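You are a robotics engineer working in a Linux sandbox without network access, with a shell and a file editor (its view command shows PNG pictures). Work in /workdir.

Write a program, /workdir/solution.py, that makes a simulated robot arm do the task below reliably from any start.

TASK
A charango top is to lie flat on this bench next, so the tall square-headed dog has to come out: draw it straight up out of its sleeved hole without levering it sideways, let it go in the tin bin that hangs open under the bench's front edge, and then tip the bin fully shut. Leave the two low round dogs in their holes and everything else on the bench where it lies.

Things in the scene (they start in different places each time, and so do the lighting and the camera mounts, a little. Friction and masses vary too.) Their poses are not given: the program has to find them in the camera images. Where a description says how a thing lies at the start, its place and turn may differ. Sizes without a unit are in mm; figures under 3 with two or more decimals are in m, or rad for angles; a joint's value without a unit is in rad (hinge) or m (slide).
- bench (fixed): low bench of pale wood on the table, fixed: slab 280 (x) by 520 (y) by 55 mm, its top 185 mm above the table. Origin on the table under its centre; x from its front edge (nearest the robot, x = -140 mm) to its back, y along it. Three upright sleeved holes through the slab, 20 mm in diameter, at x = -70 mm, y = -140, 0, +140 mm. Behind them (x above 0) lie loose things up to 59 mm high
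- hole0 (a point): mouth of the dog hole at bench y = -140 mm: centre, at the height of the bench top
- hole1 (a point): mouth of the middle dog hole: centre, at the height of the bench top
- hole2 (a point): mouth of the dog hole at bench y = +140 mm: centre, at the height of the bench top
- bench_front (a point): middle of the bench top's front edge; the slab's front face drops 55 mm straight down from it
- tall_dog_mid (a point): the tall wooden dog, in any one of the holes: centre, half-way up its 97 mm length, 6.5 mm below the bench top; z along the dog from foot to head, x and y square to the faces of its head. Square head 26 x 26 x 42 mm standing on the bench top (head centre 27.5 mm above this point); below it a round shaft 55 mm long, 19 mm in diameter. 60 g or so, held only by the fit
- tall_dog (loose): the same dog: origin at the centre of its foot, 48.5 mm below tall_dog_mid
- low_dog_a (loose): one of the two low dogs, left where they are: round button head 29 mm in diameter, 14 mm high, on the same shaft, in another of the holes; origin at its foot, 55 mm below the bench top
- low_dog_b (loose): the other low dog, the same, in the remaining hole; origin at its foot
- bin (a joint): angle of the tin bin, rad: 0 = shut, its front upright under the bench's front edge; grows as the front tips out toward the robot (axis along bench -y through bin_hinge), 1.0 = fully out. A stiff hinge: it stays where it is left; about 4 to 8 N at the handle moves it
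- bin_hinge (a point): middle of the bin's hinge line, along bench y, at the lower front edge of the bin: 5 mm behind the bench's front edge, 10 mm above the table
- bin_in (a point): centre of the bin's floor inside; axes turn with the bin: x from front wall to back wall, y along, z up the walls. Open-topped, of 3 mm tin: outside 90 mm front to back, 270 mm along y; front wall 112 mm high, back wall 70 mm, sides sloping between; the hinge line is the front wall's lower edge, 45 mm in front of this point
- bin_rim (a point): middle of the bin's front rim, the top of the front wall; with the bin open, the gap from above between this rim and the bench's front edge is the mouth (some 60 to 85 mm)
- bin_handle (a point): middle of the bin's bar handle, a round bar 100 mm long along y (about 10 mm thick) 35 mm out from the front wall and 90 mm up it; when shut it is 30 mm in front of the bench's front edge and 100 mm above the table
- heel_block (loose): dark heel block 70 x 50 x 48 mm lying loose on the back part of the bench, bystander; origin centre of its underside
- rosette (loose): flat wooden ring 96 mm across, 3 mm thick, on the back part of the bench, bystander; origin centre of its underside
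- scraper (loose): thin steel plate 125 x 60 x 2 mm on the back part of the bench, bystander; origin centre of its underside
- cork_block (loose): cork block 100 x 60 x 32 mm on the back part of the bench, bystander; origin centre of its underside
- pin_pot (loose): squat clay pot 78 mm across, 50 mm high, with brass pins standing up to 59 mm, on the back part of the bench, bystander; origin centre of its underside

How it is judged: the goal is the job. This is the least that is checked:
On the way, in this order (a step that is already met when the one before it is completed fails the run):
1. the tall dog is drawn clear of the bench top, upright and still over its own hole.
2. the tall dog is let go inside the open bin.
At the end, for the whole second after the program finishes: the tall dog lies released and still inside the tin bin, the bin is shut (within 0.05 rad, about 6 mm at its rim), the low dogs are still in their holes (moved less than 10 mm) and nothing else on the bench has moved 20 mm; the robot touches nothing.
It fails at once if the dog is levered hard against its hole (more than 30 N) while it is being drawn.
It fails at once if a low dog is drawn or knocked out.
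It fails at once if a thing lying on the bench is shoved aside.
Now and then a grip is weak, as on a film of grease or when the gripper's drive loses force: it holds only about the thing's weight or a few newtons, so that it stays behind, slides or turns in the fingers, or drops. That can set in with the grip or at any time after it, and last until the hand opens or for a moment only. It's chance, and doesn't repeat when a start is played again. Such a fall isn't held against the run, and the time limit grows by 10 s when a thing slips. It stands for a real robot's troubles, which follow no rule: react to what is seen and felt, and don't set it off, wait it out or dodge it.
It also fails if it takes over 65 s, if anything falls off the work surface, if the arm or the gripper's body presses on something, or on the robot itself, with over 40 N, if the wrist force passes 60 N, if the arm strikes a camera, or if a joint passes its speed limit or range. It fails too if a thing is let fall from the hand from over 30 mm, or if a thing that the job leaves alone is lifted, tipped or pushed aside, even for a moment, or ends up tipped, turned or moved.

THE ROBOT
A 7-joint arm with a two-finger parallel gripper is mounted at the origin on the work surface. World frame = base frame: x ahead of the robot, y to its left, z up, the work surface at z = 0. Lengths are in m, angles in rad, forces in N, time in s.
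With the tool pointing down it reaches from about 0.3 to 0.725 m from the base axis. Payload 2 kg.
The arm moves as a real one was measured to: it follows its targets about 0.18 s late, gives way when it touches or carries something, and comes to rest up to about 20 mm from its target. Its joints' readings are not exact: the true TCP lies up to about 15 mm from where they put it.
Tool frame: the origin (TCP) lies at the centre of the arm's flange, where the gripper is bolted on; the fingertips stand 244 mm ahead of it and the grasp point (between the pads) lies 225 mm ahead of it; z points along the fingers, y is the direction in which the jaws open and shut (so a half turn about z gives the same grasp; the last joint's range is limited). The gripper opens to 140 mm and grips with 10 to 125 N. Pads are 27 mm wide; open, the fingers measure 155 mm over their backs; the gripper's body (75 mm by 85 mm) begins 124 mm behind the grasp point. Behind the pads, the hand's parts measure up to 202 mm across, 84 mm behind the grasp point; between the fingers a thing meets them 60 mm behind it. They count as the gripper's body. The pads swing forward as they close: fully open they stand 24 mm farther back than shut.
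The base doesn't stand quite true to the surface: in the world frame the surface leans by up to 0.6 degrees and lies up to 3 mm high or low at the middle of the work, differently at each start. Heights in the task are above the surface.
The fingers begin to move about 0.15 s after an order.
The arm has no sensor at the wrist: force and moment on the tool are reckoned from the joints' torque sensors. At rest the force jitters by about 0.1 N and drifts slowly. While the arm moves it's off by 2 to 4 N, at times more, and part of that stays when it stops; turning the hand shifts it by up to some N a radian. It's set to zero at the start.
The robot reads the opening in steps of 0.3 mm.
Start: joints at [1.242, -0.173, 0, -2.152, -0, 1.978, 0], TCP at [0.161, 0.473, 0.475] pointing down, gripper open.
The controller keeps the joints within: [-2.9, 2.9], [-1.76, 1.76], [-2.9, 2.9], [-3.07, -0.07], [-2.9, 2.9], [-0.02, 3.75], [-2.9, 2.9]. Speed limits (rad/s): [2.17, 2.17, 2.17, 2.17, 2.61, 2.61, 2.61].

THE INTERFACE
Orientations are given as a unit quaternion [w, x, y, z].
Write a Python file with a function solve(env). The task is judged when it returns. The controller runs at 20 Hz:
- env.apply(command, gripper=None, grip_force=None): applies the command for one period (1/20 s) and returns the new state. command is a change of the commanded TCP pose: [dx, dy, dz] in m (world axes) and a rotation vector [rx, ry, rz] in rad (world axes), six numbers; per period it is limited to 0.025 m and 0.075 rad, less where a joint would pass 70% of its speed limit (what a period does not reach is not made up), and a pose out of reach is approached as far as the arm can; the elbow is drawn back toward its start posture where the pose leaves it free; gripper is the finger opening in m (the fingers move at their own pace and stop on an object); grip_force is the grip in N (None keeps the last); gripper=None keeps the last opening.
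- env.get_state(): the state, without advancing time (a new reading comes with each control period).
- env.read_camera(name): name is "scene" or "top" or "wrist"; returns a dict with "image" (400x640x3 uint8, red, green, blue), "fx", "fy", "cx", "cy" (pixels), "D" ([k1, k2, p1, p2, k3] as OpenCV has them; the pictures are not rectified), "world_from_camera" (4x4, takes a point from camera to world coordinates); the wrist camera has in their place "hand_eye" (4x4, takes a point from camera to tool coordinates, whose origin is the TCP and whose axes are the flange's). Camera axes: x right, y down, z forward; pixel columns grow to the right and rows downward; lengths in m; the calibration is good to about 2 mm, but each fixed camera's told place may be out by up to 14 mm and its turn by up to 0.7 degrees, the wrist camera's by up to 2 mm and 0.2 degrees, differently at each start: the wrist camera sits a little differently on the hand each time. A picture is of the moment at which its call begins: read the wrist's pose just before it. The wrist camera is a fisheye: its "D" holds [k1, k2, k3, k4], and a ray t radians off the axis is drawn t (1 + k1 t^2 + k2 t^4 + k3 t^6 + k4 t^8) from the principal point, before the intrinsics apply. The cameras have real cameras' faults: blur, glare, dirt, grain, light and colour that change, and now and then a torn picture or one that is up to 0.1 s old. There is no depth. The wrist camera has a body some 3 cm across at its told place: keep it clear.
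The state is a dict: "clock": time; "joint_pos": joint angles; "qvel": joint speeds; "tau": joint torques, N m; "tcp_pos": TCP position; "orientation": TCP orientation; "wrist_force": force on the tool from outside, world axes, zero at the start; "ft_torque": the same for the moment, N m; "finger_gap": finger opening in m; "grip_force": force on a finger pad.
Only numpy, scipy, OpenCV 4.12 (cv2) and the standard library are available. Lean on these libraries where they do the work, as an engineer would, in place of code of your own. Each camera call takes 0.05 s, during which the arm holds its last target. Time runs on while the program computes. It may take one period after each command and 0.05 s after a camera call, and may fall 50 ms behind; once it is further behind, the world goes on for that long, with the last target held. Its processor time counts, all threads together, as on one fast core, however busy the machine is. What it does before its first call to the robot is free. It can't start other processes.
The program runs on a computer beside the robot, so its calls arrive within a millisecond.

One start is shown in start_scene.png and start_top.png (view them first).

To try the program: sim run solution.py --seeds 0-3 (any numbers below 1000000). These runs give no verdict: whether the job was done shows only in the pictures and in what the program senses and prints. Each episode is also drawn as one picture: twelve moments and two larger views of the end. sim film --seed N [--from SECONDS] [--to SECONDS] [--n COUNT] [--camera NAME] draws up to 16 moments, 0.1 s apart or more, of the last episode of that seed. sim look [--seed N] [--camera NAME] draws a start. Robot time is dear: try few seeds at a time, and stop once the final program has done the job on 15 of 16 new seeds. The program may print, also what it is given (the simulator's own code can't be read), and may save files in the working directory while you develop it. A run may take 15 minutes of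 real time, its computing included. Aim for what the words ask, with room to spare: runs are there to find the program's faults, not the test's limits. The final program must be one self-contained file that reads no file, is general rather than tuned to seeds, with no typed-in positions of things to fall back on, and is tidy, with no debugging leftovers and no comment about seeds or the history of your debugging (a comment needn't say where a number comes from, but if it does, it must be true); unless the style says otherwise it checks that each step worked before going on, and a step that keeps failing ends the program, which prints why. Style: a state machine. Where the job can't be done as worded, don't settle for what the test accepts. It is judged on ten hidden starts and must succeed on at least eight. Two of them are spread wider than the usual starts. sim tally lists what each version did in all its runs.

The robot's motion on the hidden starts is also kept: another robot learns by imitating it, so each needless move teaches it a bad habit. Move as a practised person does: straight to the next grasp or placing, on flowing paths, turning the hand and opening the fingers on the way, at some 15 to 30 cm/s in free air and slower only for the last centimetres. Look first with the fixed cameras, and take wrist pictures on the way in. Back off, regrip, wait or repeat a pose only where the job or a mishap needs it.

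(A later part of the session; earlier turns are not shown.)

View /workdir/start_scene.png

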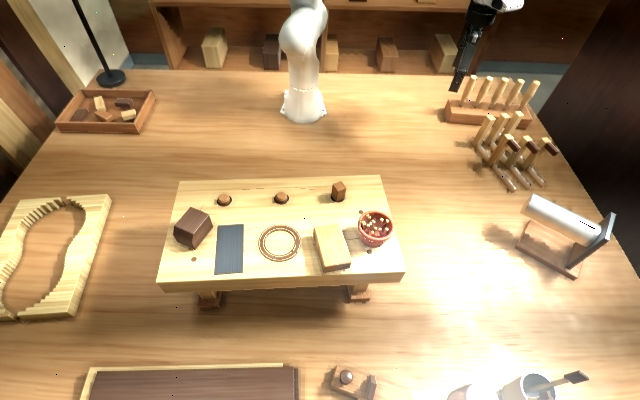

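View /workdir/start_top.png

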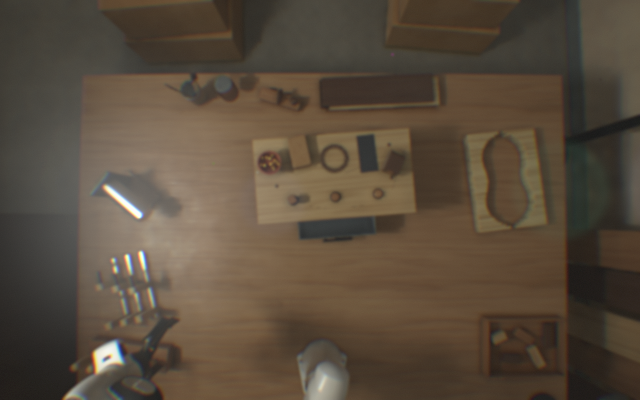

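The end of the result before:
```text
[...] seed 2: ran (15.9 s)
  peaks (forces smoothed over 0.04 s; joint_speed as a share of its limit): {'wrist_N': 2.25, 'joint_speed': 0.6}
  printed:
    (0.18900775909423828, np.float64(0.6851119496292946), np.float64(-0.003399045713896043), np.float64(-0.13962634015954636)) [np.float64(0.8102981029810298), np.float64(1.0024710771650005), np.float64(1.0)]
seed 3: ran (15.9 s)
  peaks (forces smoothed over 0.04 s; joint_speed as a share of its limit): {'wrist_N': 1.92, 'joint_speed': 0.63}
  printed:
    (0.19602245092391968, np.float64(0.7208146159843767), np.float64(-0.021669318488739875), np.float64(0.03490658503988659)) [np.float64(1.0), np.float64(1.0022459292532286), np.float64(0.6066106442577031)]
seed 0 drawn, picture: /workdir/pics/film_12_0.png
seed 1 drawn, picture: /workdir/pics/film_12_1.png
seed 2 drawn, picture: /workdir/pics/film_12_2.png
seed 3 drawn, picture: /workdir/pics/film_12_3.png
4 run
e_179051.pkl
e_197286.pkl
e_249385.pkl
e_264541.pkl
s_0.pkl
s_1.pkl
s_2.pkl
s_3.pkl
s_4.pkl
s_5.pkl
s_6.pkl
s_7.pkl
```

```bash
cd /workdir; cat > a1.py <<'E'
import pickle,glob,cv2,numpy as np
from scipy.spatial.transform import Rotation as Rot
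np.set_printoptions(precision=1,suppress=True,linewidth=200)
F=sorted(glob.glob('d/e_*'))
rows=[]
for f in F:
    d=pickle.load(open(f,'rb')); print(len(d['fr']))
    rows.append(np.hstack([d['fr'][i][1]['image'][...,::-1] for i in (6,12,17)]))
cv2.imwrite('pics/r.png',np.vstack(rows))
d=pickle.load(open(F[0],'rb'))
cv2.imwrite('pics/r2.png',np.vstack([np.hstack([d['fr'][i][1]['image'][...,::-1] for i in r]) for r in((4,5,7),(15,16,20),(22,23,24),(25,26,28))]))
for f in F[:2]:
  d=pickle.load(open(f,'rb'))
  for s,p,q in d['log'][::4]:
    o=s['orientation'];R=Rot.from_quat(np.r_[o[1:],o[0]]);C=Rot.from_quat(q)
    print('%.2f'%s['clock'],p*1000,(s['tcp_pos']-p)*1000,np.degrees((R*C.inv()).as_rotvec()),(s['tcp_pos']+R.apply([0,0,.225])-p-C.apply([0,0,.225]))*1000,s['wrist_force'],'%.1f %.2f'%(s['finger_gap']*1000,s['joint_pos'][3]))
E
python3 a1.py
```

View /workdir/pics/r.png

View /workdir/pics/r2.png

View /workdir/pics/film_12_1.png

```text
30
30
30
30
0.15 [161.7 473.8 472.3] [-0.  0. -0.] [ 0. -0.  0.] [-0.  0. -0.] [-0.2 -0.  -0.1] 140.1 -2.15
0.35 [165.8 470.8 473. ] [-4.1  3.1 -0.7] [-0.   0.   0.6] [-4.1  3.1 -0.7] [ 0.3 -0.1  0.1] 117.7 -2.15
0.60 [182.8 458.2 475.9] [-17.1  14.2  -3.6] [0.  0.1 2.5] [-17.2  14.2  -3.6] [-1.6 -0.8 -2. ] 70.0 -2.15
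0.85 [217.  432.9 481.7] [-26.4  29.4  -9.1] [0.1 0.3 4.4] [-27.4  29.8  -9.1] [-1.4 -0.3 -2.7] 70.0 -2.15
1.10 [268.1 395.1 490.5] [-32.7  38.2 -11.6] [0.4 0.5 5.9] [-34.5  39.6 -11.6] [ 0.2 -0.5 -1.1] 70.0 -2.16
1.35 [332.4 347.6 501.4] [-37.8  39.2 -12.2] [0.6 0.3 7.1] [-38.8  41.4 -12.2] [ 0.7 -1.7 -0.6] 70.0 -2.17
1.55 [403.8 294.8 513.6] [-58.8  46.9 -18.1] [0.9 0.1 9.9] [-59.4  50.3 -18.1] [-1.1  0.2 -2.1] 70.0 -2.16
1.80 [475.2 242.  525.8] [-63.   36.1 -13.7] [ 1.6 -0.4  9.6] [-61.9  42.4 -13.6] [-0.7 -2.  -1.8] 70.0 -2.09
2.05 [539.5 194.5 536.8] [-57.1  26.  -11. ] [ 0.7 -1.3  8.5] [-52.3  29.1 -10.9] [-0.4 -2.7 -2.7] 70.0 -1.95
2.30 [590.6 156.7 545.5] [-44.9  17.4  -9.8] [ 0.4 -1.2  6.5] [-40.3  19.1  -9.7] [ 0.8 -2.5 -1.3] 70.0 -1.77
2.55 [624.8 131.5 551.4] [-30.7   9.4  -8.2] [ 0.2 -0.9  4.4] [-27.1  10.3  -8.2] [ 0.6 -2.4 -0.8] 70.0 -1.59
2.75 [641.8 118.9 554.3] [-21.7   5.1  -7.9] [-0.1 -0.8  3.4] [-18.5   4.7  -7.8] [ 0.8 -1.8 -1.7] 70.0 -1.48
3.00 [645.9 115.8 555. ] [-7.6 -1.9 -6. ] [-0.5 -0.7  1.7] [-4.6 -3.9 -6. ] [ 0.  -2.5 -2.1] 70.0 -1.39
3.25 [646.  115.8 555. ] [-2.9 -1.5 -5. ] [-0.4 -0.7  1.2] [-0.1 -2.9 -4.9] [-0.1 -3.1 -1.7] 70.0 -1.36
3.50 [646.  115.8 555. ] [-2.3 -0.5 -4.4] [ 0.1 -0.7  1.1] [ 0.3 -0.  -4.4] [ 0.4 -2.7 -1.5] 70.0 -1.35
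3.75 [646.  115.8 555. ] [-1.8 -0.4 -4.8] [ 0.6 -0.6  1.1] [ 0.5  1.9 -4.8] [-0.5 -0.6 -1.7] 70.0 -1.35
3.95 [646.  115.8 555. ] [-1.4 -0.2 -5.1] [ 0.8 -0.5  1.1] [ 0.7  3.1 -5. ] [-0.1 -0.6 -1.8] 70.0 -1.35
4.20 [646.  115.8 555. ] [-1.  -0.1 -5.3] [ 0.9 -0.5  1.1] [ 0.9  3.4 -5.3] [-0.3 -0.9 -1.1] 70.0 -1.35
4.45 [646.  115.8 553.5] [-0.7  0.  -4.1] [ 0.9 -0.5  1.1] [ 1.2  3.5 -4. ] [-1.3 -1.5 -0.7] 70.0 -1.34
4.65 [646.  115.8 542.1] [-0.5  0.1  6.7] [ 0.8 -0.4  1. ] [1.1 3.4 6.7] [-1.4 -0.7 -0.8] 70.0 -1.34
4.90 [646.  115.8 522.4] [ 0.5  0.2 15.5] [0.7 0.2 1. ] [-0.3  2.8 15.5] [-0.5 -1.6 -2. ] 70.0 -1.36
5.10 [646.  115.8 505.7] [ 2.1  0.4 14.9] [0.6 0.4 1. ] [ 0.6  2.7 15. ] [ 0.3 -2.2 -1.2] 70.0 -1.40
5.30 [646.  115.8 500.1] [2.5 0.6 4.3] [0.5 0.5 1. ] [0.6 2.7 4.3] [ 0.4 -1.5 -1.4] 70.0 -1.44
5.55 [646.  115.8 500. ] [ 2.5  0.6 -2.1] [0.5 0.6 1. ] [ 0.1  2.7 -2.1] [ 1.  -1.8 -1.6] 70.0 -1.46
5.75 [646.  115.8 500. ] [ 2.7  0.7 -2.3] [0.6 0.6 1. ] [ 0.3  2.8 -2.3] [ 1.6 -1.8 -1.2] 70.0 -1.46
6.00 [646.  115.8 500. ] [ 2.8  0.6 -2.6] [0.6 0.6 1. ] [ 0.4  2.8 -2.6] [ 1.4 -1.6 -1.8] 70.0 -1.46
6.20 [646.  115.8 500. ] [ 2.9  0.7 -2.8] [0.6 0.6 1. ] [ 0.4  2.9 -2.8] [ 1.4 -1.1 -1.3] 70.0 -1.46
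6.40 [646.  115.8 500. ] [ 2.9  0.7 -3. ] [0.6 0.6 1. ] [ 0.4  2.9 -2.9] [ 1.3 -1.  -1. ] 70.0 -1.46
6.65 [646.  115.8 500. ] [ 3.   0.7 -3.1] [0.6 0.6 0.1] [ 0.5  2.9 -3.1] [ 1.2 -0.5  0. ] 70.0 -1.46
6.85 [646.  115.8 500. ] [ 2.9  1.6 -3.3] [ 0.4  0.7 -6.5] [ 0.4  3.4 -3.3] [-0.8 -1.6 -1.4] 70.0 -1.46
7.10 [646.  115.8 500. ] [ 2.8  2.9 -3.7] [ 0.4  0.7 -9.3] [ 0.3  4.8 -3.7] [-0.3 -2.8 -2.2] 70.0 -1.46
7.30 [646.  115.8 500. ] [ 3.   2.1 -3.9] [  0.5   0.7 -10.4] [ 0.3  4.3 -3.9] [-1.1 -0.9 -2.6] 70.0 -1.46
7.50 [646.  115.8 500. ] [ 3.1  1.8 -4.1] [ 0.7  0.8 -5.1] [ 0.2  4.6 -4. ] [ 1.  -1.8 -1.5] 70.0 -1.46
7.75 [646.  115.8 500. ] [ 3.   2.3 -4.1] [ 0.7  0.8 -1.7] [ 0.1  5.1 -4.1] [ 0.2 -0.9 -1.5] 70.0 -1.46
7.95 [646.  115.8 500. ] [ 2.9  2.8 -4.1] [ 0.7  0.7 -1.3] [ 0.   5.5 -4.1] [ 0.6 -1.2 -1.5] 70.0 -1.46
8.20 [646.  115.8 500.1] [ 2.9  2.8 -4.2] [ 0.7  0.7 -1.3] [ 0.   5.5 -4.2] [ 0.2 -1.5 -1.8] 70.0 -1.46
8.40 [646.  115.8 505.7] [ 2.9  2.7 -9.8] [ 0.7  0.7 -1.3] [ 0.   5.5 -9.8] [ 0.4 -1.7 -1.8] 70.0 -1.46
8.60 [646.  115.8 522.4] [  2.4   2.7 -23. ] [ 0.7  0.4 -1.2] [  0.7   5.7 -23. ] [ 0.4 -0.6 -3. ] 70.0 -1.46
8.80 [646.  115.8 542.1] [  1.5   2.8 -27.1] [ 0.9 -0.1 -1.2] [  2.1   6.2 -27.1] [-0.3 -1.1 -1.7] 70.0 -1.43
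9.00 [646.  115.8 553.5] [  0.    2.6 -17.3] [ 0.9 -0.3 -1.1] [  1.2   6.2 -17.2] [ 0.4 -1.4 -1.7] 70.0 -1.38
9.20 [646.  115.8 555. ] [-0.9  2.3 -6.1] [ 1.  -0.4 -1.1] [ 0.9  6.  -6.1] [-1.1 -1.2 -1.1] 70.0 -1.35
9.40 [646.  115.8 555. ] [-1.1  2.2 -4.4] [ 1.  -0.5 -1.1] [ 0.8  6.  -4.4] [-0.8 -1.1 -2.2] 70.0 -1.34
9.60 [646.  115.8 555. ] [-1.1  2.2 -4.4] [ 1.  -0.4 -1.1] [ 0.6  6.  -4.4] [-0.6 -1.  -1.6] 70.0 -1.34
9.80 [641.1 113.  553.1] [ 3.7  5.  -2.6] [ 0.8 -0.  -0.2] [ 3.8  8.2 -2.6] [-0.4 -0.9 -1.6] 70.0 -1.34
10.00 [602.9  91.2 538.5] [40.8 23.  10. ] [-0.3  3.1  6.4] [28.1 22.8  9.5] [ 1.7  0.2 -0.7] 26.5 -1.36
10.25 [537.5  53.9 513.5] [79.3 35.  20. ] [-1.4  4.9 10.9] [58.9 35.  17.3] [ 0.5 -2.5 -2.1] 25.9 -1.62
10.45 [482.   22.2 492.2] [93.2 41.  29.8] [-1.8  6.5 13.6] [66.7 45.  24.2] [ 0.5 -1.  -0.8] 25.9 -1.86
10.65 [463.2  11.5 485. ] [62.1 22.4 19.2] [-1.   4.4  8.7] [44.5 27.4 14.7] [-1.  -2.2 -4. ] 25.9 -2.12
10.90 [463.   11.4 485. ] [28.6 11.3  9. ] [-0.2  2.9  5.4] [17.1 16.4  5.9] [-1.1 -1.2 -1. ] 25.9 -2.26
11.10 [463.   11.4 485. ] [26.4 11.2  7.6] [-0.1  2.7  5.1] [15.6 16.4  4.7] [ 0.7 -1.8 -1.8] 25.9 -2.27
11.35 [462.9  11.3 484.8] [26.5 11.3  7.7] [-0.1  2.7  5.1] [15.8 16.5  4.8] [ 0.3 -1.6 -1.9] 25.9 -2.27
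11.55 [451.8   6.6 474.6] [37.4 16.1 17.1] [-0.1  2.7  5.1] [26.7 21.3 14.2] [ 0.5 -1.8 -0.7] 3.6 -2.28
11.75 [418.9  -7.3 444.3] [62.8 26.  34.6] [-0.   2.9  4.6] [51.5 30.9 31.6] [ 2.1 -1.4 -0.6] 0.0 -2.32
12.00 [380.1 -23.7 408.5] [67.3 27.5 33.8] [-0.   3.3  3.2] [54.5 30.9 30.3] [-0.7 -1.  -2.1] 0.0 -2.48
12.20 [357.4 -33.2 387.6] [56.4 23.  25.5] [-0.   3.4  3. ] [43.4 26.1 21.9] [-0.7 -0.7 -2.3] 0.0 -2.63
12.45 [354.5 -34.5 385. ] [30.6 14.8  6.2] [0.1 3.3 2.9] [17.8 18.1  2.7] [-0.7 -1.2 -2.7] 0.0 -2.74
12.65 [354.5 -34.5 385. ] [27. 15.  6.] [0.1 3.  3. ] [15.2 18.5  2.8] [ 0.3 -1.7 -2.1] 0.0 -2.75
12.85 [354.5 -34.5 385. ] [27.  14.9  6.3] [0.1 3.  3.1] [15.5 18.4  3.2] [-0.8 -1.7 -1.5] 0.0 -2.75
13.10 [355.1 -34.4 382.7] [26.4 14.3  8.6] [0.  2.8 3.1] [15.5 17.7  5.6] [-0.5 -1.1 -2.2] 0.0 -2.75
13.30 [359.7 -34.3 365.1] [21.1 13.7 24.8] [0.1 1.6 3.1] [14.7 17.3 23.1] [-0.4 -0.9 -1.6] 0.0 -2.75
13.55 [367.5 -34.  334.9] [12.7 13.9 35.8] [0.1 0.4 3.2] [10.9 17.1 35.4] [-0.2 -1.3 -1.8] 0.0 -2.78
13.75 [374.1 -33.8 309.3] [11.5 13.8 36. ] [-0.   0.4  3.2] [ 9.9 16.3 35.7] [-2.5 -2.   0.2] 0.0 -2.78
13.95 [376.3 -33.7 300.6] [13.8 13.9 18.7] [-0.3  1.5  3.3] [ 7.8 15.3 17.6] [ 0.3 -1.6 -1.9] 0.0 -2.78
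14.20 [376.3 -33.7 300.5] [15.4 14.4  6.2] [-0.4  2.4  3.4] [ 5.8 15.2  4.5] [ 0.3 -0.9 -1.3] 0.0 -2.78
14.40 [376.3 -33.7 300.5] [16.3 14.3  7.2] [-0.5  2.3  3.4] [ 7.3 14.8  5.6] [ 0.3 -2.5 -1.7] 0.0 -2.78
0.15 [161.7 473.8 472.3] [-0.  0. -0.] [ 0. -0.  0.] [-0.  0. -0.] [-0.1 -0.2 -0.2] 140.1 -2.15
0.35 [165.4 468.6 473. ] [-3.7  5.2 -0.7] [-0.   0.   0.7] [-3.7  5.2 -0.7] [ 0.  -0.2 -0.5] 117.7 -2.15
0.60 [180.7 447.3 475.9] [-14.6  24.5  -4.5] [-0.1  0.1  2.9] [-14.9  24.1  -4.5] [ 0.1  0.3 -0.8] 70.0 -2.15
0.85 [211.4 404.5 481.7] [-21.5  47.1 -10.2] [-0.   0.4  5.2] [-23.1  46.9 -10.2] [-1.3  1.5 -0.2] 70.0 -2.19
1.10 [257.2 340.6 490.5] [-25.4  60.3 -10.4] [0.1 0.6 7. ] [-27.7  60.3 -10.4] [-0.2 -1.3 -0.9] 70.0 -2.25
1.35 [314.9 260.1 501.4] [-27.9  64.5  -9.3] [-0.1  0.3  8. ] [-29.1  64.1  -9.3] [ 0.6 -1.4  0.1] 70.0 -2.31
1.55 [379.  170.8 513.6] [-46.9  85.  -11.9] [ 0.2  0.2 10.7] [-47.6  85.9 -11.9] [-1.1 -0.5 -0.7] 70.0 -2.33
1.80 [443.1  81.4 525.8] [-57.9  84.1 -18.1] [ 0.8 -0.2 10.1] [-57.2  87.5 -18.1] [-0.9 -1.3 -0.8] 70.0 -2.32
2.05 [500.8   1.  536.8] [-66.5  76.2 -14.6] [ 1.6 -1.2  8.1] [-62.1  82.9 -14.5] [-1.5 -2.3 -0.3] 70.0 -2.24
2.30 [546.6 -63.  545.5] [-59.7  60.1 -11.3] [ 0.5 -1.8  5.5] [-52.6  62.5 -11.2] [-1.  -3.3  0.8] 70.0 -2.08
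2.55 [ 577.3 -105.8  551.4] [-46.4  45.2 -10.4] [ 0.3 -1.5  2.9] [-40.6  46.4 -10.3] [-1.2 -1.8  0.4] 70.0 -1.91
2.75 [ 592.6 -127.1  554.3] [-36.9  37.8 -10.5] [-0.1 -1.1  1.7] [-32.5  37.3 -10.4] [-0.7  0.6  0.2] 70.0 -1.79
3.00 [ 596.3 -132.2  555. ] [-23.   23.5  -8.9] [-0.6 -0.8 -0.3] [-19.8  21.2  -8.8] [-1.1 -2.1  0.7] 70.0 -1.70
3.25 [ 596.3 -132.3  555. ] [-18.1  21.1  -7.7] [-0.8 -0.7 -0.6] [-15.4  18.   -7.6] [-0.5 -1.7  0.3] 70.0 -1.68
3.50 [ 596.3 -132.3  555. ] [-17.5  21.6  -7. ] [-0.6 -0.7 -0.5] [-14.7  19.1  -7. ] [-0.1 -2.1  0.4] 70.0 -1.67
3.75 [ 596.3 -132.3  555. ] [-17.1  21.5  -7.3] [-0.5 -0.7 -0.5] [-14.3  19.6  -7.3] [-1.1 -1.7  0.8] 70.0 -1.67
3.95 [ 596.3 -132.3  555. ] [-16.9  21.4  -7.5] [-0.4 -0.7 -0.4] [-14.   20.   -7.5] [-1.2 -1.4  1.3] 70.0 -1.67
4.20 [ 596.3 -132.3  555. ] [-16.6  21.4  -7.6] [-0.2 -0.7 -0.4] [-13.7  20.5  -7.6] [-1.2 -1.6  1.6] 70.0 -1.67
4.45 [ 596.3 -132.3  553.5] [-16.4  21.4  -6.3] [-0.1 -0.8 -0.3] [-13.4  21.   -6.3] [ 0.9 -0.6  1.6] 70.0 -1.67
4.65 [ 596.3 -132.3  542.1] [-16.1  21.4   4.6] [ 0.  -0.7 -0.3] [-13.3  21.5   4.6] [-0.  -1.3  1.6] 70.0 -1.67
4.90 [ 596.3 -132.3  522.4] [-14.7  21.2  13.3] [ 0.2  0.  -0.3] [-14.8  21.8  13.3] [-1.2 -1.7 -0.2] 70.0 -1.68
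5.10 [ 596.3 -132.3  505.7] [-13.1  21.   12.9] [ 0.2  0.3 -0.3] [-14.3  21.7  12.9] [-1.1 -1.9 -1. ] 70.0 -1.71
5.30 [ 596.3 -132.3  500.1] [-12.7  21.    2.4] [ 0.2  0.4 -0.3] [-14.3  21.8   2.4] [-1.6 -0.4 -0.2] 70.0 -1.75
5.55 [ 596.3 -132.3  500. ] [-13.   20.9  -3.6] [ 0.3  0.5 -0.3] [-15.   22.3  -3.6] [-1.8 -1.3  0.4] 70.0 -1.76
5.75 [ 596.3 -132.3  500. ] [-12.8  20.9  -3.8] [ 0.4  0.5 -0.2] [-14.7  22.6  -3.7] [-1.5 -1.6  0.6] 70.0 -1.76
6.00 [ 596.3 -132.3  500. ] [-12.7  20.9  -4. ] [ 0.5  0.5 -0.2] [-14.5  23.   -4. ] [-1.7 -1.   1.2] 70.0 -1.76
6.20 [ 596.3 -132.3  500. ] [-12.7  20.9  -4.1] [ 0.6  0.4 -0.2] [-14.4  23.3  -4.1] [-1.  -0.9  0.9] 70.0 -1.76
6.40 [ 596.3 -132.3  500. ] [-12.6  20.9  -4.3] [ 0.7  0.4 -0.2] [-14.3  23.6  -4.2] [-0.4 -1.8  0.3] 70.0 -1.76
6.65 [ 596.3 -132.3  500. ] [-12.6  20.8  -4.4] [ 0.8  0.4 -1.1] [-14.2  23.9  -4.4] [-1.5 -1.5  0.1] 70.0 -1.76
6.85 [ 596.3 -132.3  500. ] [-12.4  21.6  -4.5] [ 0.8  0.5 -7.1] [-14.   24.7  -4.5] [-0.6 -1.   0.2] 70.0 -1.76
7.10 [ 596.3 -132.3  500. ] [-12.3  21.8  -4.7] [ 0.9  0.5 -9.3] [-13.9  25.3  -4.7] [-1.8 -1.4  0.2] 70.0 -1.76
7.30 [ 596.3 -132.3  500. ] [-12.4  21.2  -4.8] [  0.9   0.5 -10.4] [-14.   25.   -4.8] [-0.4 -1.8 -0.2] 70.0 -1.76
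7.50 [ 596.3 -132.3  500. ] [-12.3  21.2  -4.9] [ 1.   0.5 -5.1] [-14.   25.3  -4.9] [-1.3 -1.1 -0.5] 70.0 -1.76
7.75 [ 596.3 -132.3  500. ] [-12.3  21.5  -5. ] [ 1.1  0.4 -1.6] [-13.9  25.8  -4.9] [-0.  -1.6 -1.1] 70.0 -1.76
7.95 [ 596.3 -132.3  500. ] [-12.2  21.9  -5. ] [ 1.1  0.4 -1.3] [-13.8  26.1  -5. ] [-0.7 -1.8 -0.6] 70.0 -1.76
8.20 [ 596.3 -132.3  500.1] [-12.2  21.9  -5.1] [ 1.1  0.4 -1.3] [-13.9  26.1  -5.1] [-0.4 -1.5 -0.3] 70.0 -1.76
8.40 [ 596.3 -132.3  505.7] [-12.2  21.8 -10.8] [ 1.1  0.4 -1.3] [-13.9  26.1 -10.7] [-0.6 -1.5 -0.3] 70.0 -1.76
8.60 [ 596.3 -132.3  522.4] [-12.1  21.9 -25.4] [ 1.   0.2 -1.2] [-13.   26.  -25.4] [-0.3 -1.7 -1.2] 70.0 -1.76
8.80 [ 596.3 -132.3  542.1] [-11.9  22.  -30.4] [ 0.9 -0.4 -1.1] [-10.3  25.6 -30.4] [ 1.  -2.5  0.6] 70.0 -1.73
9.00 [ 596.3 -132.3  553.5] [-13.1  22.2 -20.5] [ 1.  -0.6 -1.1] [-10.7  25.9 -20.5] [-0.9 -1.6  0.2] 70.0 -1.69
9.20 [ 596.3 -132.3  555. ] [-13.6  22.2  -9.7] [ 1.  -0.8 -1.1] [-10.4  25.9  -9.6] [-1.3 -1.8 -0.6] 70.0 -1.66
9.40 [ 596.3 -132.3  555. ] [-13.6  22.1  -8.3] [ 1.  -0.8 -1. ] [-10.5  25.9  -8.3] [-0.9 -1.4 -0.7] 70.0 -1.66
9.60 [ 596.3 -132.3  555. ] [-13.6  22.1  -8.3] [ 1.  -0.8 -1. ] [-10.6  25.9  -8.3] [-1.1 -1.9 -0.4] 70.0 -1.66
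9.80 [ 591.8 -129.   553.1] [-9.1 18.9 -6.5] [ 0.9 -0.3 -0.1] [-7.9 22.4 -6.5] [-1.2 -1.7 -0.1] 70.0 -1.66
10.00 [ 556.1 -103.4  538.5] [24.9 -4.4  6.7] [0.4 3.2 6.5] [12.1 -1.9  6.2] [-0.4 -2.2  0.9] 26.5 -1.67
10.25 [494.9 -59.3 513.5] [ 54.5 -18.1  15.1] [-0.5  5.1  9.3] [ 34.6 -15.   12.4] [-0.5 -2.  -0.7] 25.9 -1.90
10.45 [443.  -22.  492.2] [ 59.7 -17.5  21.7] [-0.8  6.  11.1] [ 37.2 -11.1  16.6] [-1.2 -1.2  0.2] 25.9 -2.14
10.65 [425.5  -9.4 485. ] [25.8  6.9 10.1] [-0.6  3.5  6. ] [13.1 10.7  6.5] [-1.3  1.2  0.2] 25.9 -2.37
10.90 [425.3  -9.3 485. ] [-5.3 17.8 -0.3] [-0.7  1.6  2.5] [-10.7  18.1  -1.9] [-0.7 -2.1 -0.3] 25.9 -2.50
11.10 [425.3  -9.3 485. ] [-6.5 17.1 -1.2] [-0.6  1.3  2.1] [-11.3  17.3  -2.6] [-0.1 -1.6  0.1] 25.9 -2.50
11.35 [425.2  -9.2 484.8] [-6.4 15.5 -0.9] [-0.4  1.3  1.9] [-11.   15.9  -2.3] [-1.1 -1.6  0.4] 25.9 -2.50
11.55 [414.6  -3.4 474.6] [3.9 9.6 8.6] [-0.4  1.3  1.8] [-0.8 10.3  7.2] [-1.9 -1.9  0.6] 3.6 -2.50
11.75 [383.3  13.9 444.3] [28.6 -1.3 26.2] [-0.1  1.7  1.8] [22.6  0.1 24.4] [ 1.  -2.   1.7] 0.0 -2.54
12.00 [346.4  34.2 408.5] [33.  -0.3 25.4] [-0.3  2.2  2. ] [24.8  0.5 23.1] [ 0.1 -2.9 -1. ] 0.0 -2.69
12.20 [324.9  46.1 387.6] [22.2  6.1 17.2] [-0.6  2.3  2. ] [13.8  5.9 14.8] [-1.4 -1.8 -1.8] 0.0 -2.82
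12.45 [322.2  47.6 385. ] [-2.2 15.3 -1.9] [-0.9  2.   2.1] [-9.5 14.  -4. ] [-1.9 -0.1 -0.4] 0.0 -2.92
12.65 [322.2  47.6 385. ] [-5.2 14.6 -2.3] [-0.9  1.7  1.9] [-11.3  13.2  -4. ] [-1.8 -1.9  0.2] 0.0 -2.93
12.85 [322.2  47.6 385. ] [-5.1 14.6 -2.1] [-0.9  1.6  1.9] [-11.   13.3  -3.8] [-1.8 -2.   0.5] 0.0 -2.93
13.10 [322.8  47.5 382.7] [-5.7 14.7  0.1] [-0.9  1.5  1.9] [-11.   13.3  -1.3] [-1.7 -2.1  0.4] 0.0 -2.93
13.30 [327.3  46.9 365.1] [-10.7  15.   16.3] [-1.   0.2  1.9] [-11.2  13.1  16.3] [-1.1 -1.1  0.9] 0.0 -2.93
13.55 [335.   45.8 334.9] [-18.9  14.4  26.7] [-1.  -1.4  2. ] [-13.5  12.4  28.2] [-1.3 -1.   0.2] 0.0 -2.96
13.75 [341.5  44.9 309.3] [-20.7  15.6  27.5] [-0.9 -1.5  2.2] [-14.8  14.2  28.9] [-0.7 -0.8 -0.3] 0.0 -2.97
13.95 [343.7  44.6 300.6] [-17.5  14.9  11.3] [-0.5 -0.3  2. ] [-16.   14.6  11.6] [-1.2 -0.6 -0.1] 0.0 -2.97
14.20 [343.8  44.6 300.5] [-15.9  14.1  -2.4] [-0.3  0.8  1.9] [-19.   14.5  -3. ] [-0.2 -1.2 -0.2] 0.0 -2.97
14.40 [343.8  44.6 300.5] [-15.4  14.5  -2. ] [-0.3  0.8  1.9] [-18.3  14.9  -2.5] [-0.7 -0.8  0.7] 0.0 -2.97
```

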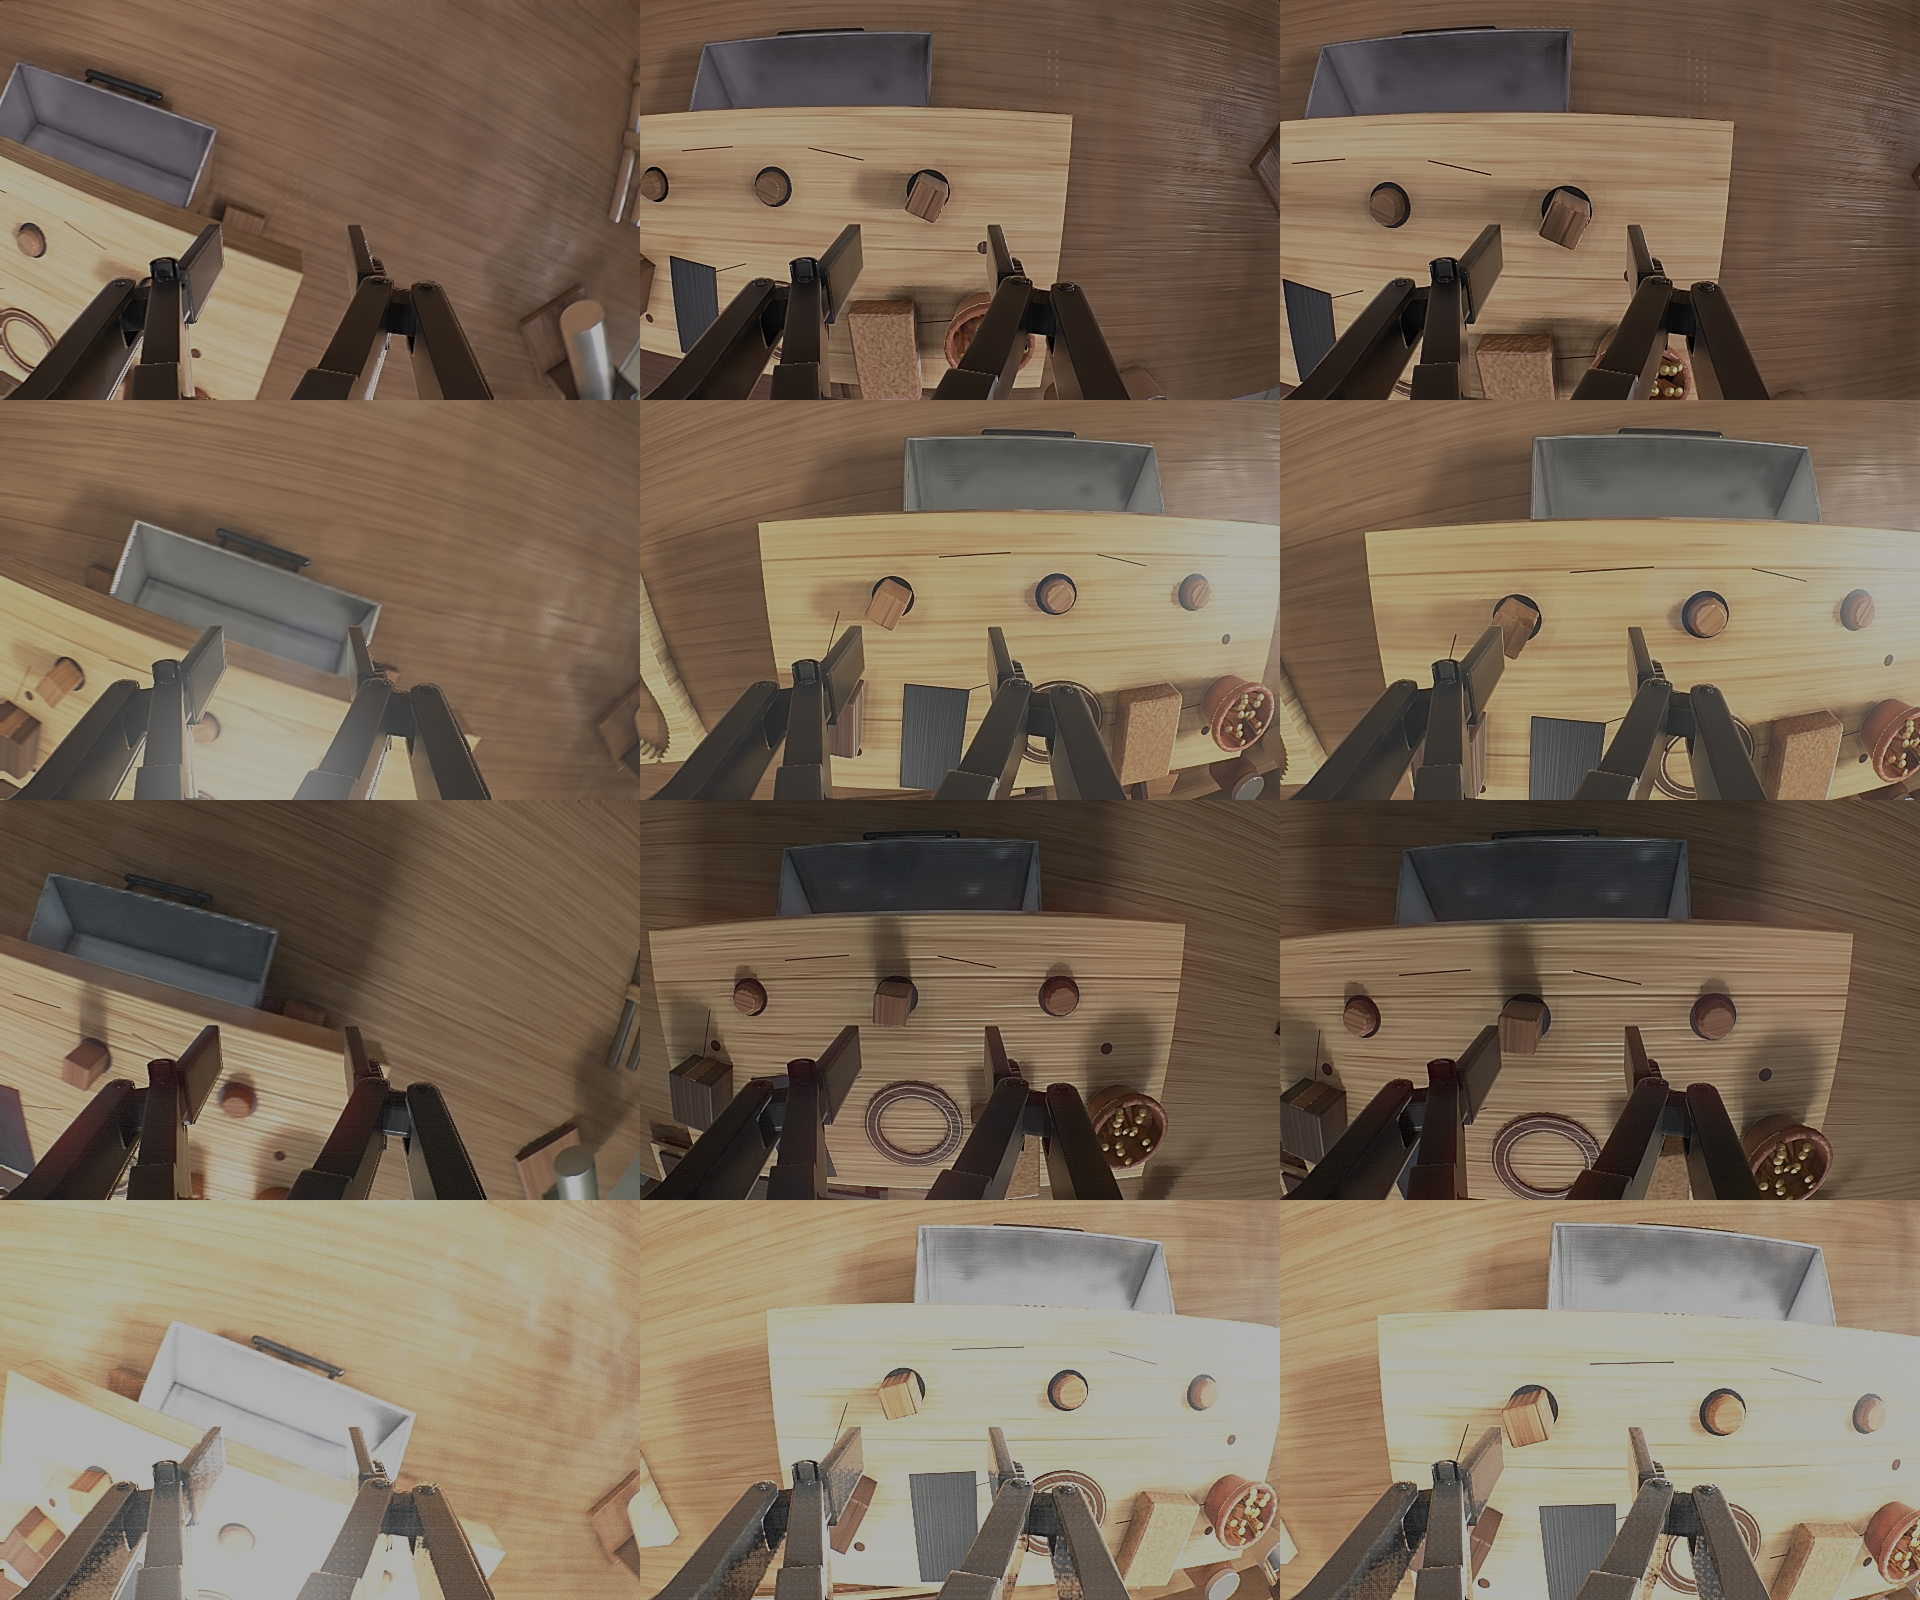

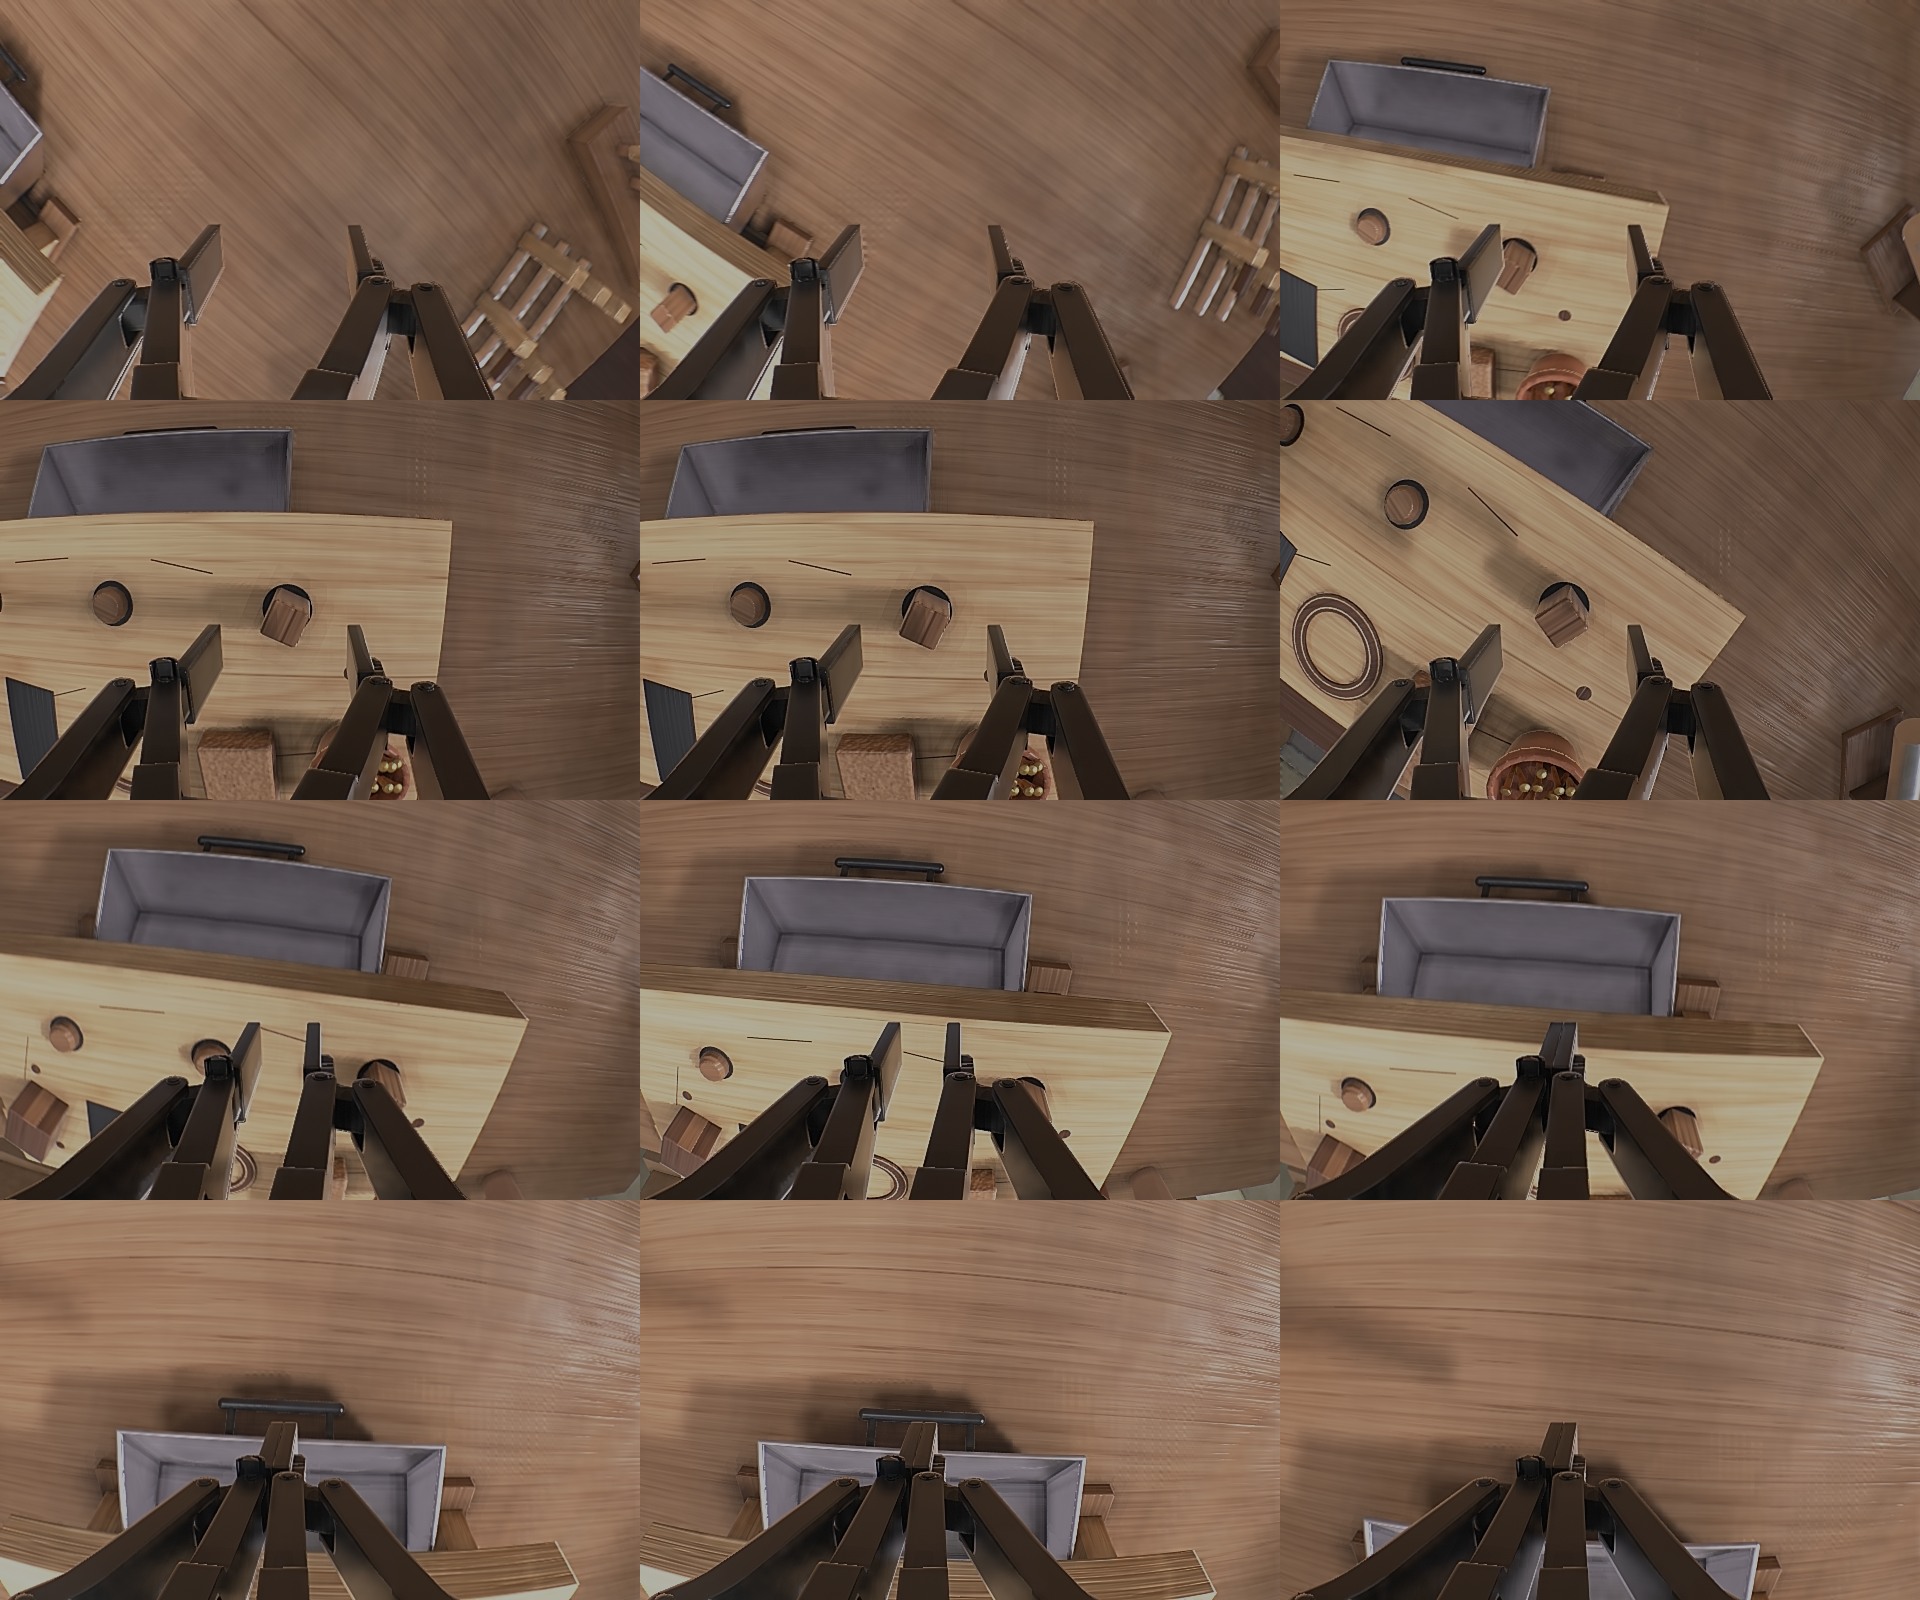

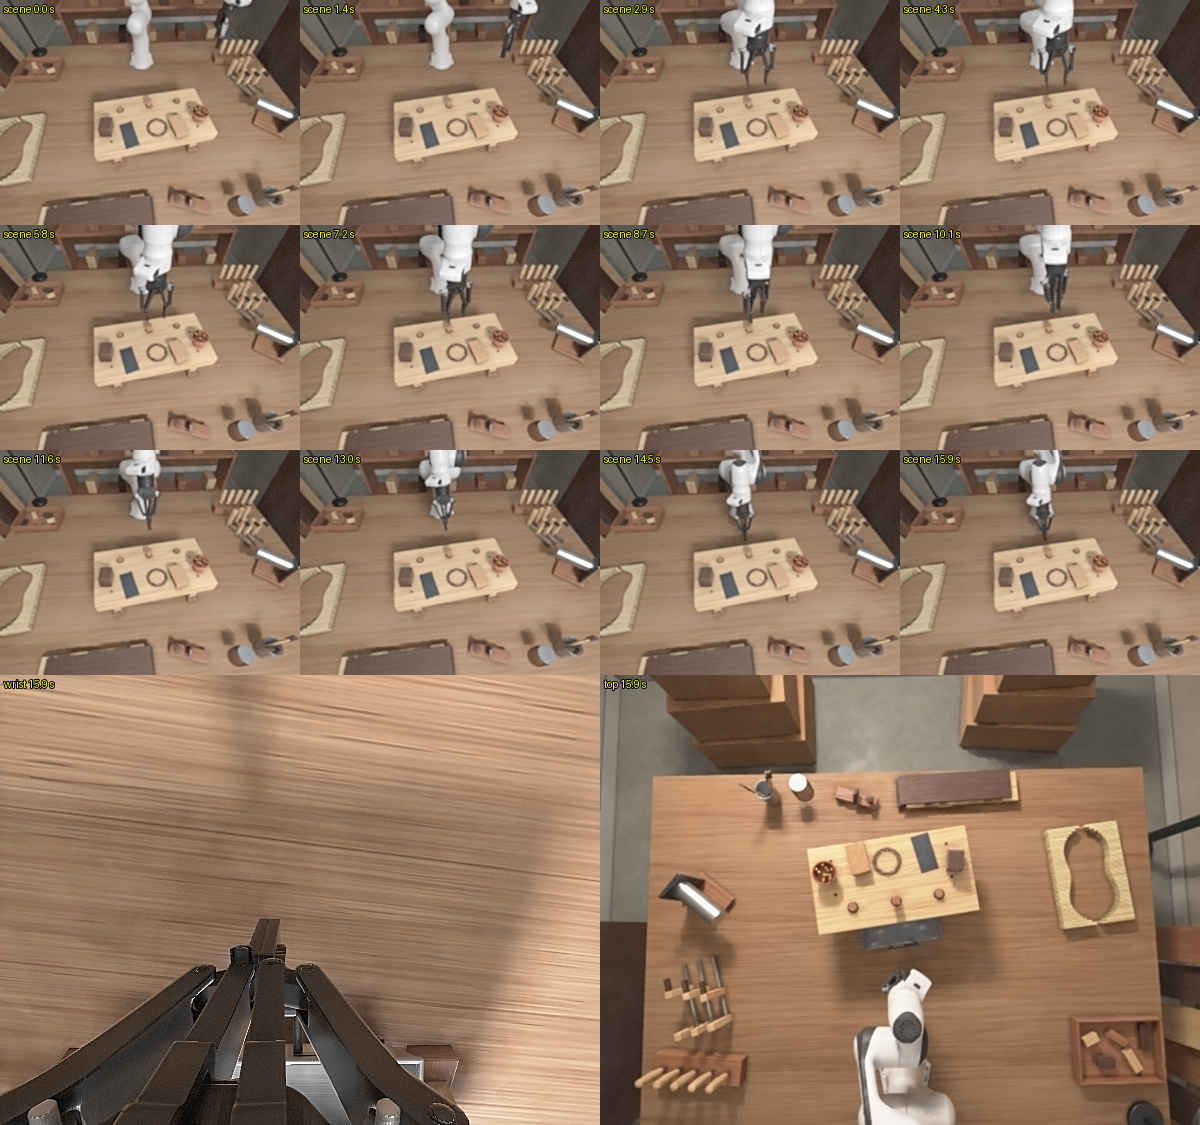

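```bash
cd /workdir; cat > a2.py <<'E'
import pickle,glob,cv2,numpy as np
F=sorted(glob.glob('d/e_*'))
rows=[]
for f in F:
    d=pickle.load(open(f,'rb'))
    im=d['fr'][17][1]['image'][130:280,190:480,::-1]
    im2=d['fr'][20][1]['image'][130:280,190:380,::-1]
    rows.append(cv2.resize(np.hstack([im,im2]),None,fx=3,fy=3,interpolation=cv2.INTER_CUBIC))
cv2.imwrite('pics/r.png',np.vstack(rows))
E
python3 a2.py
```

View /workdir/pics/r.png

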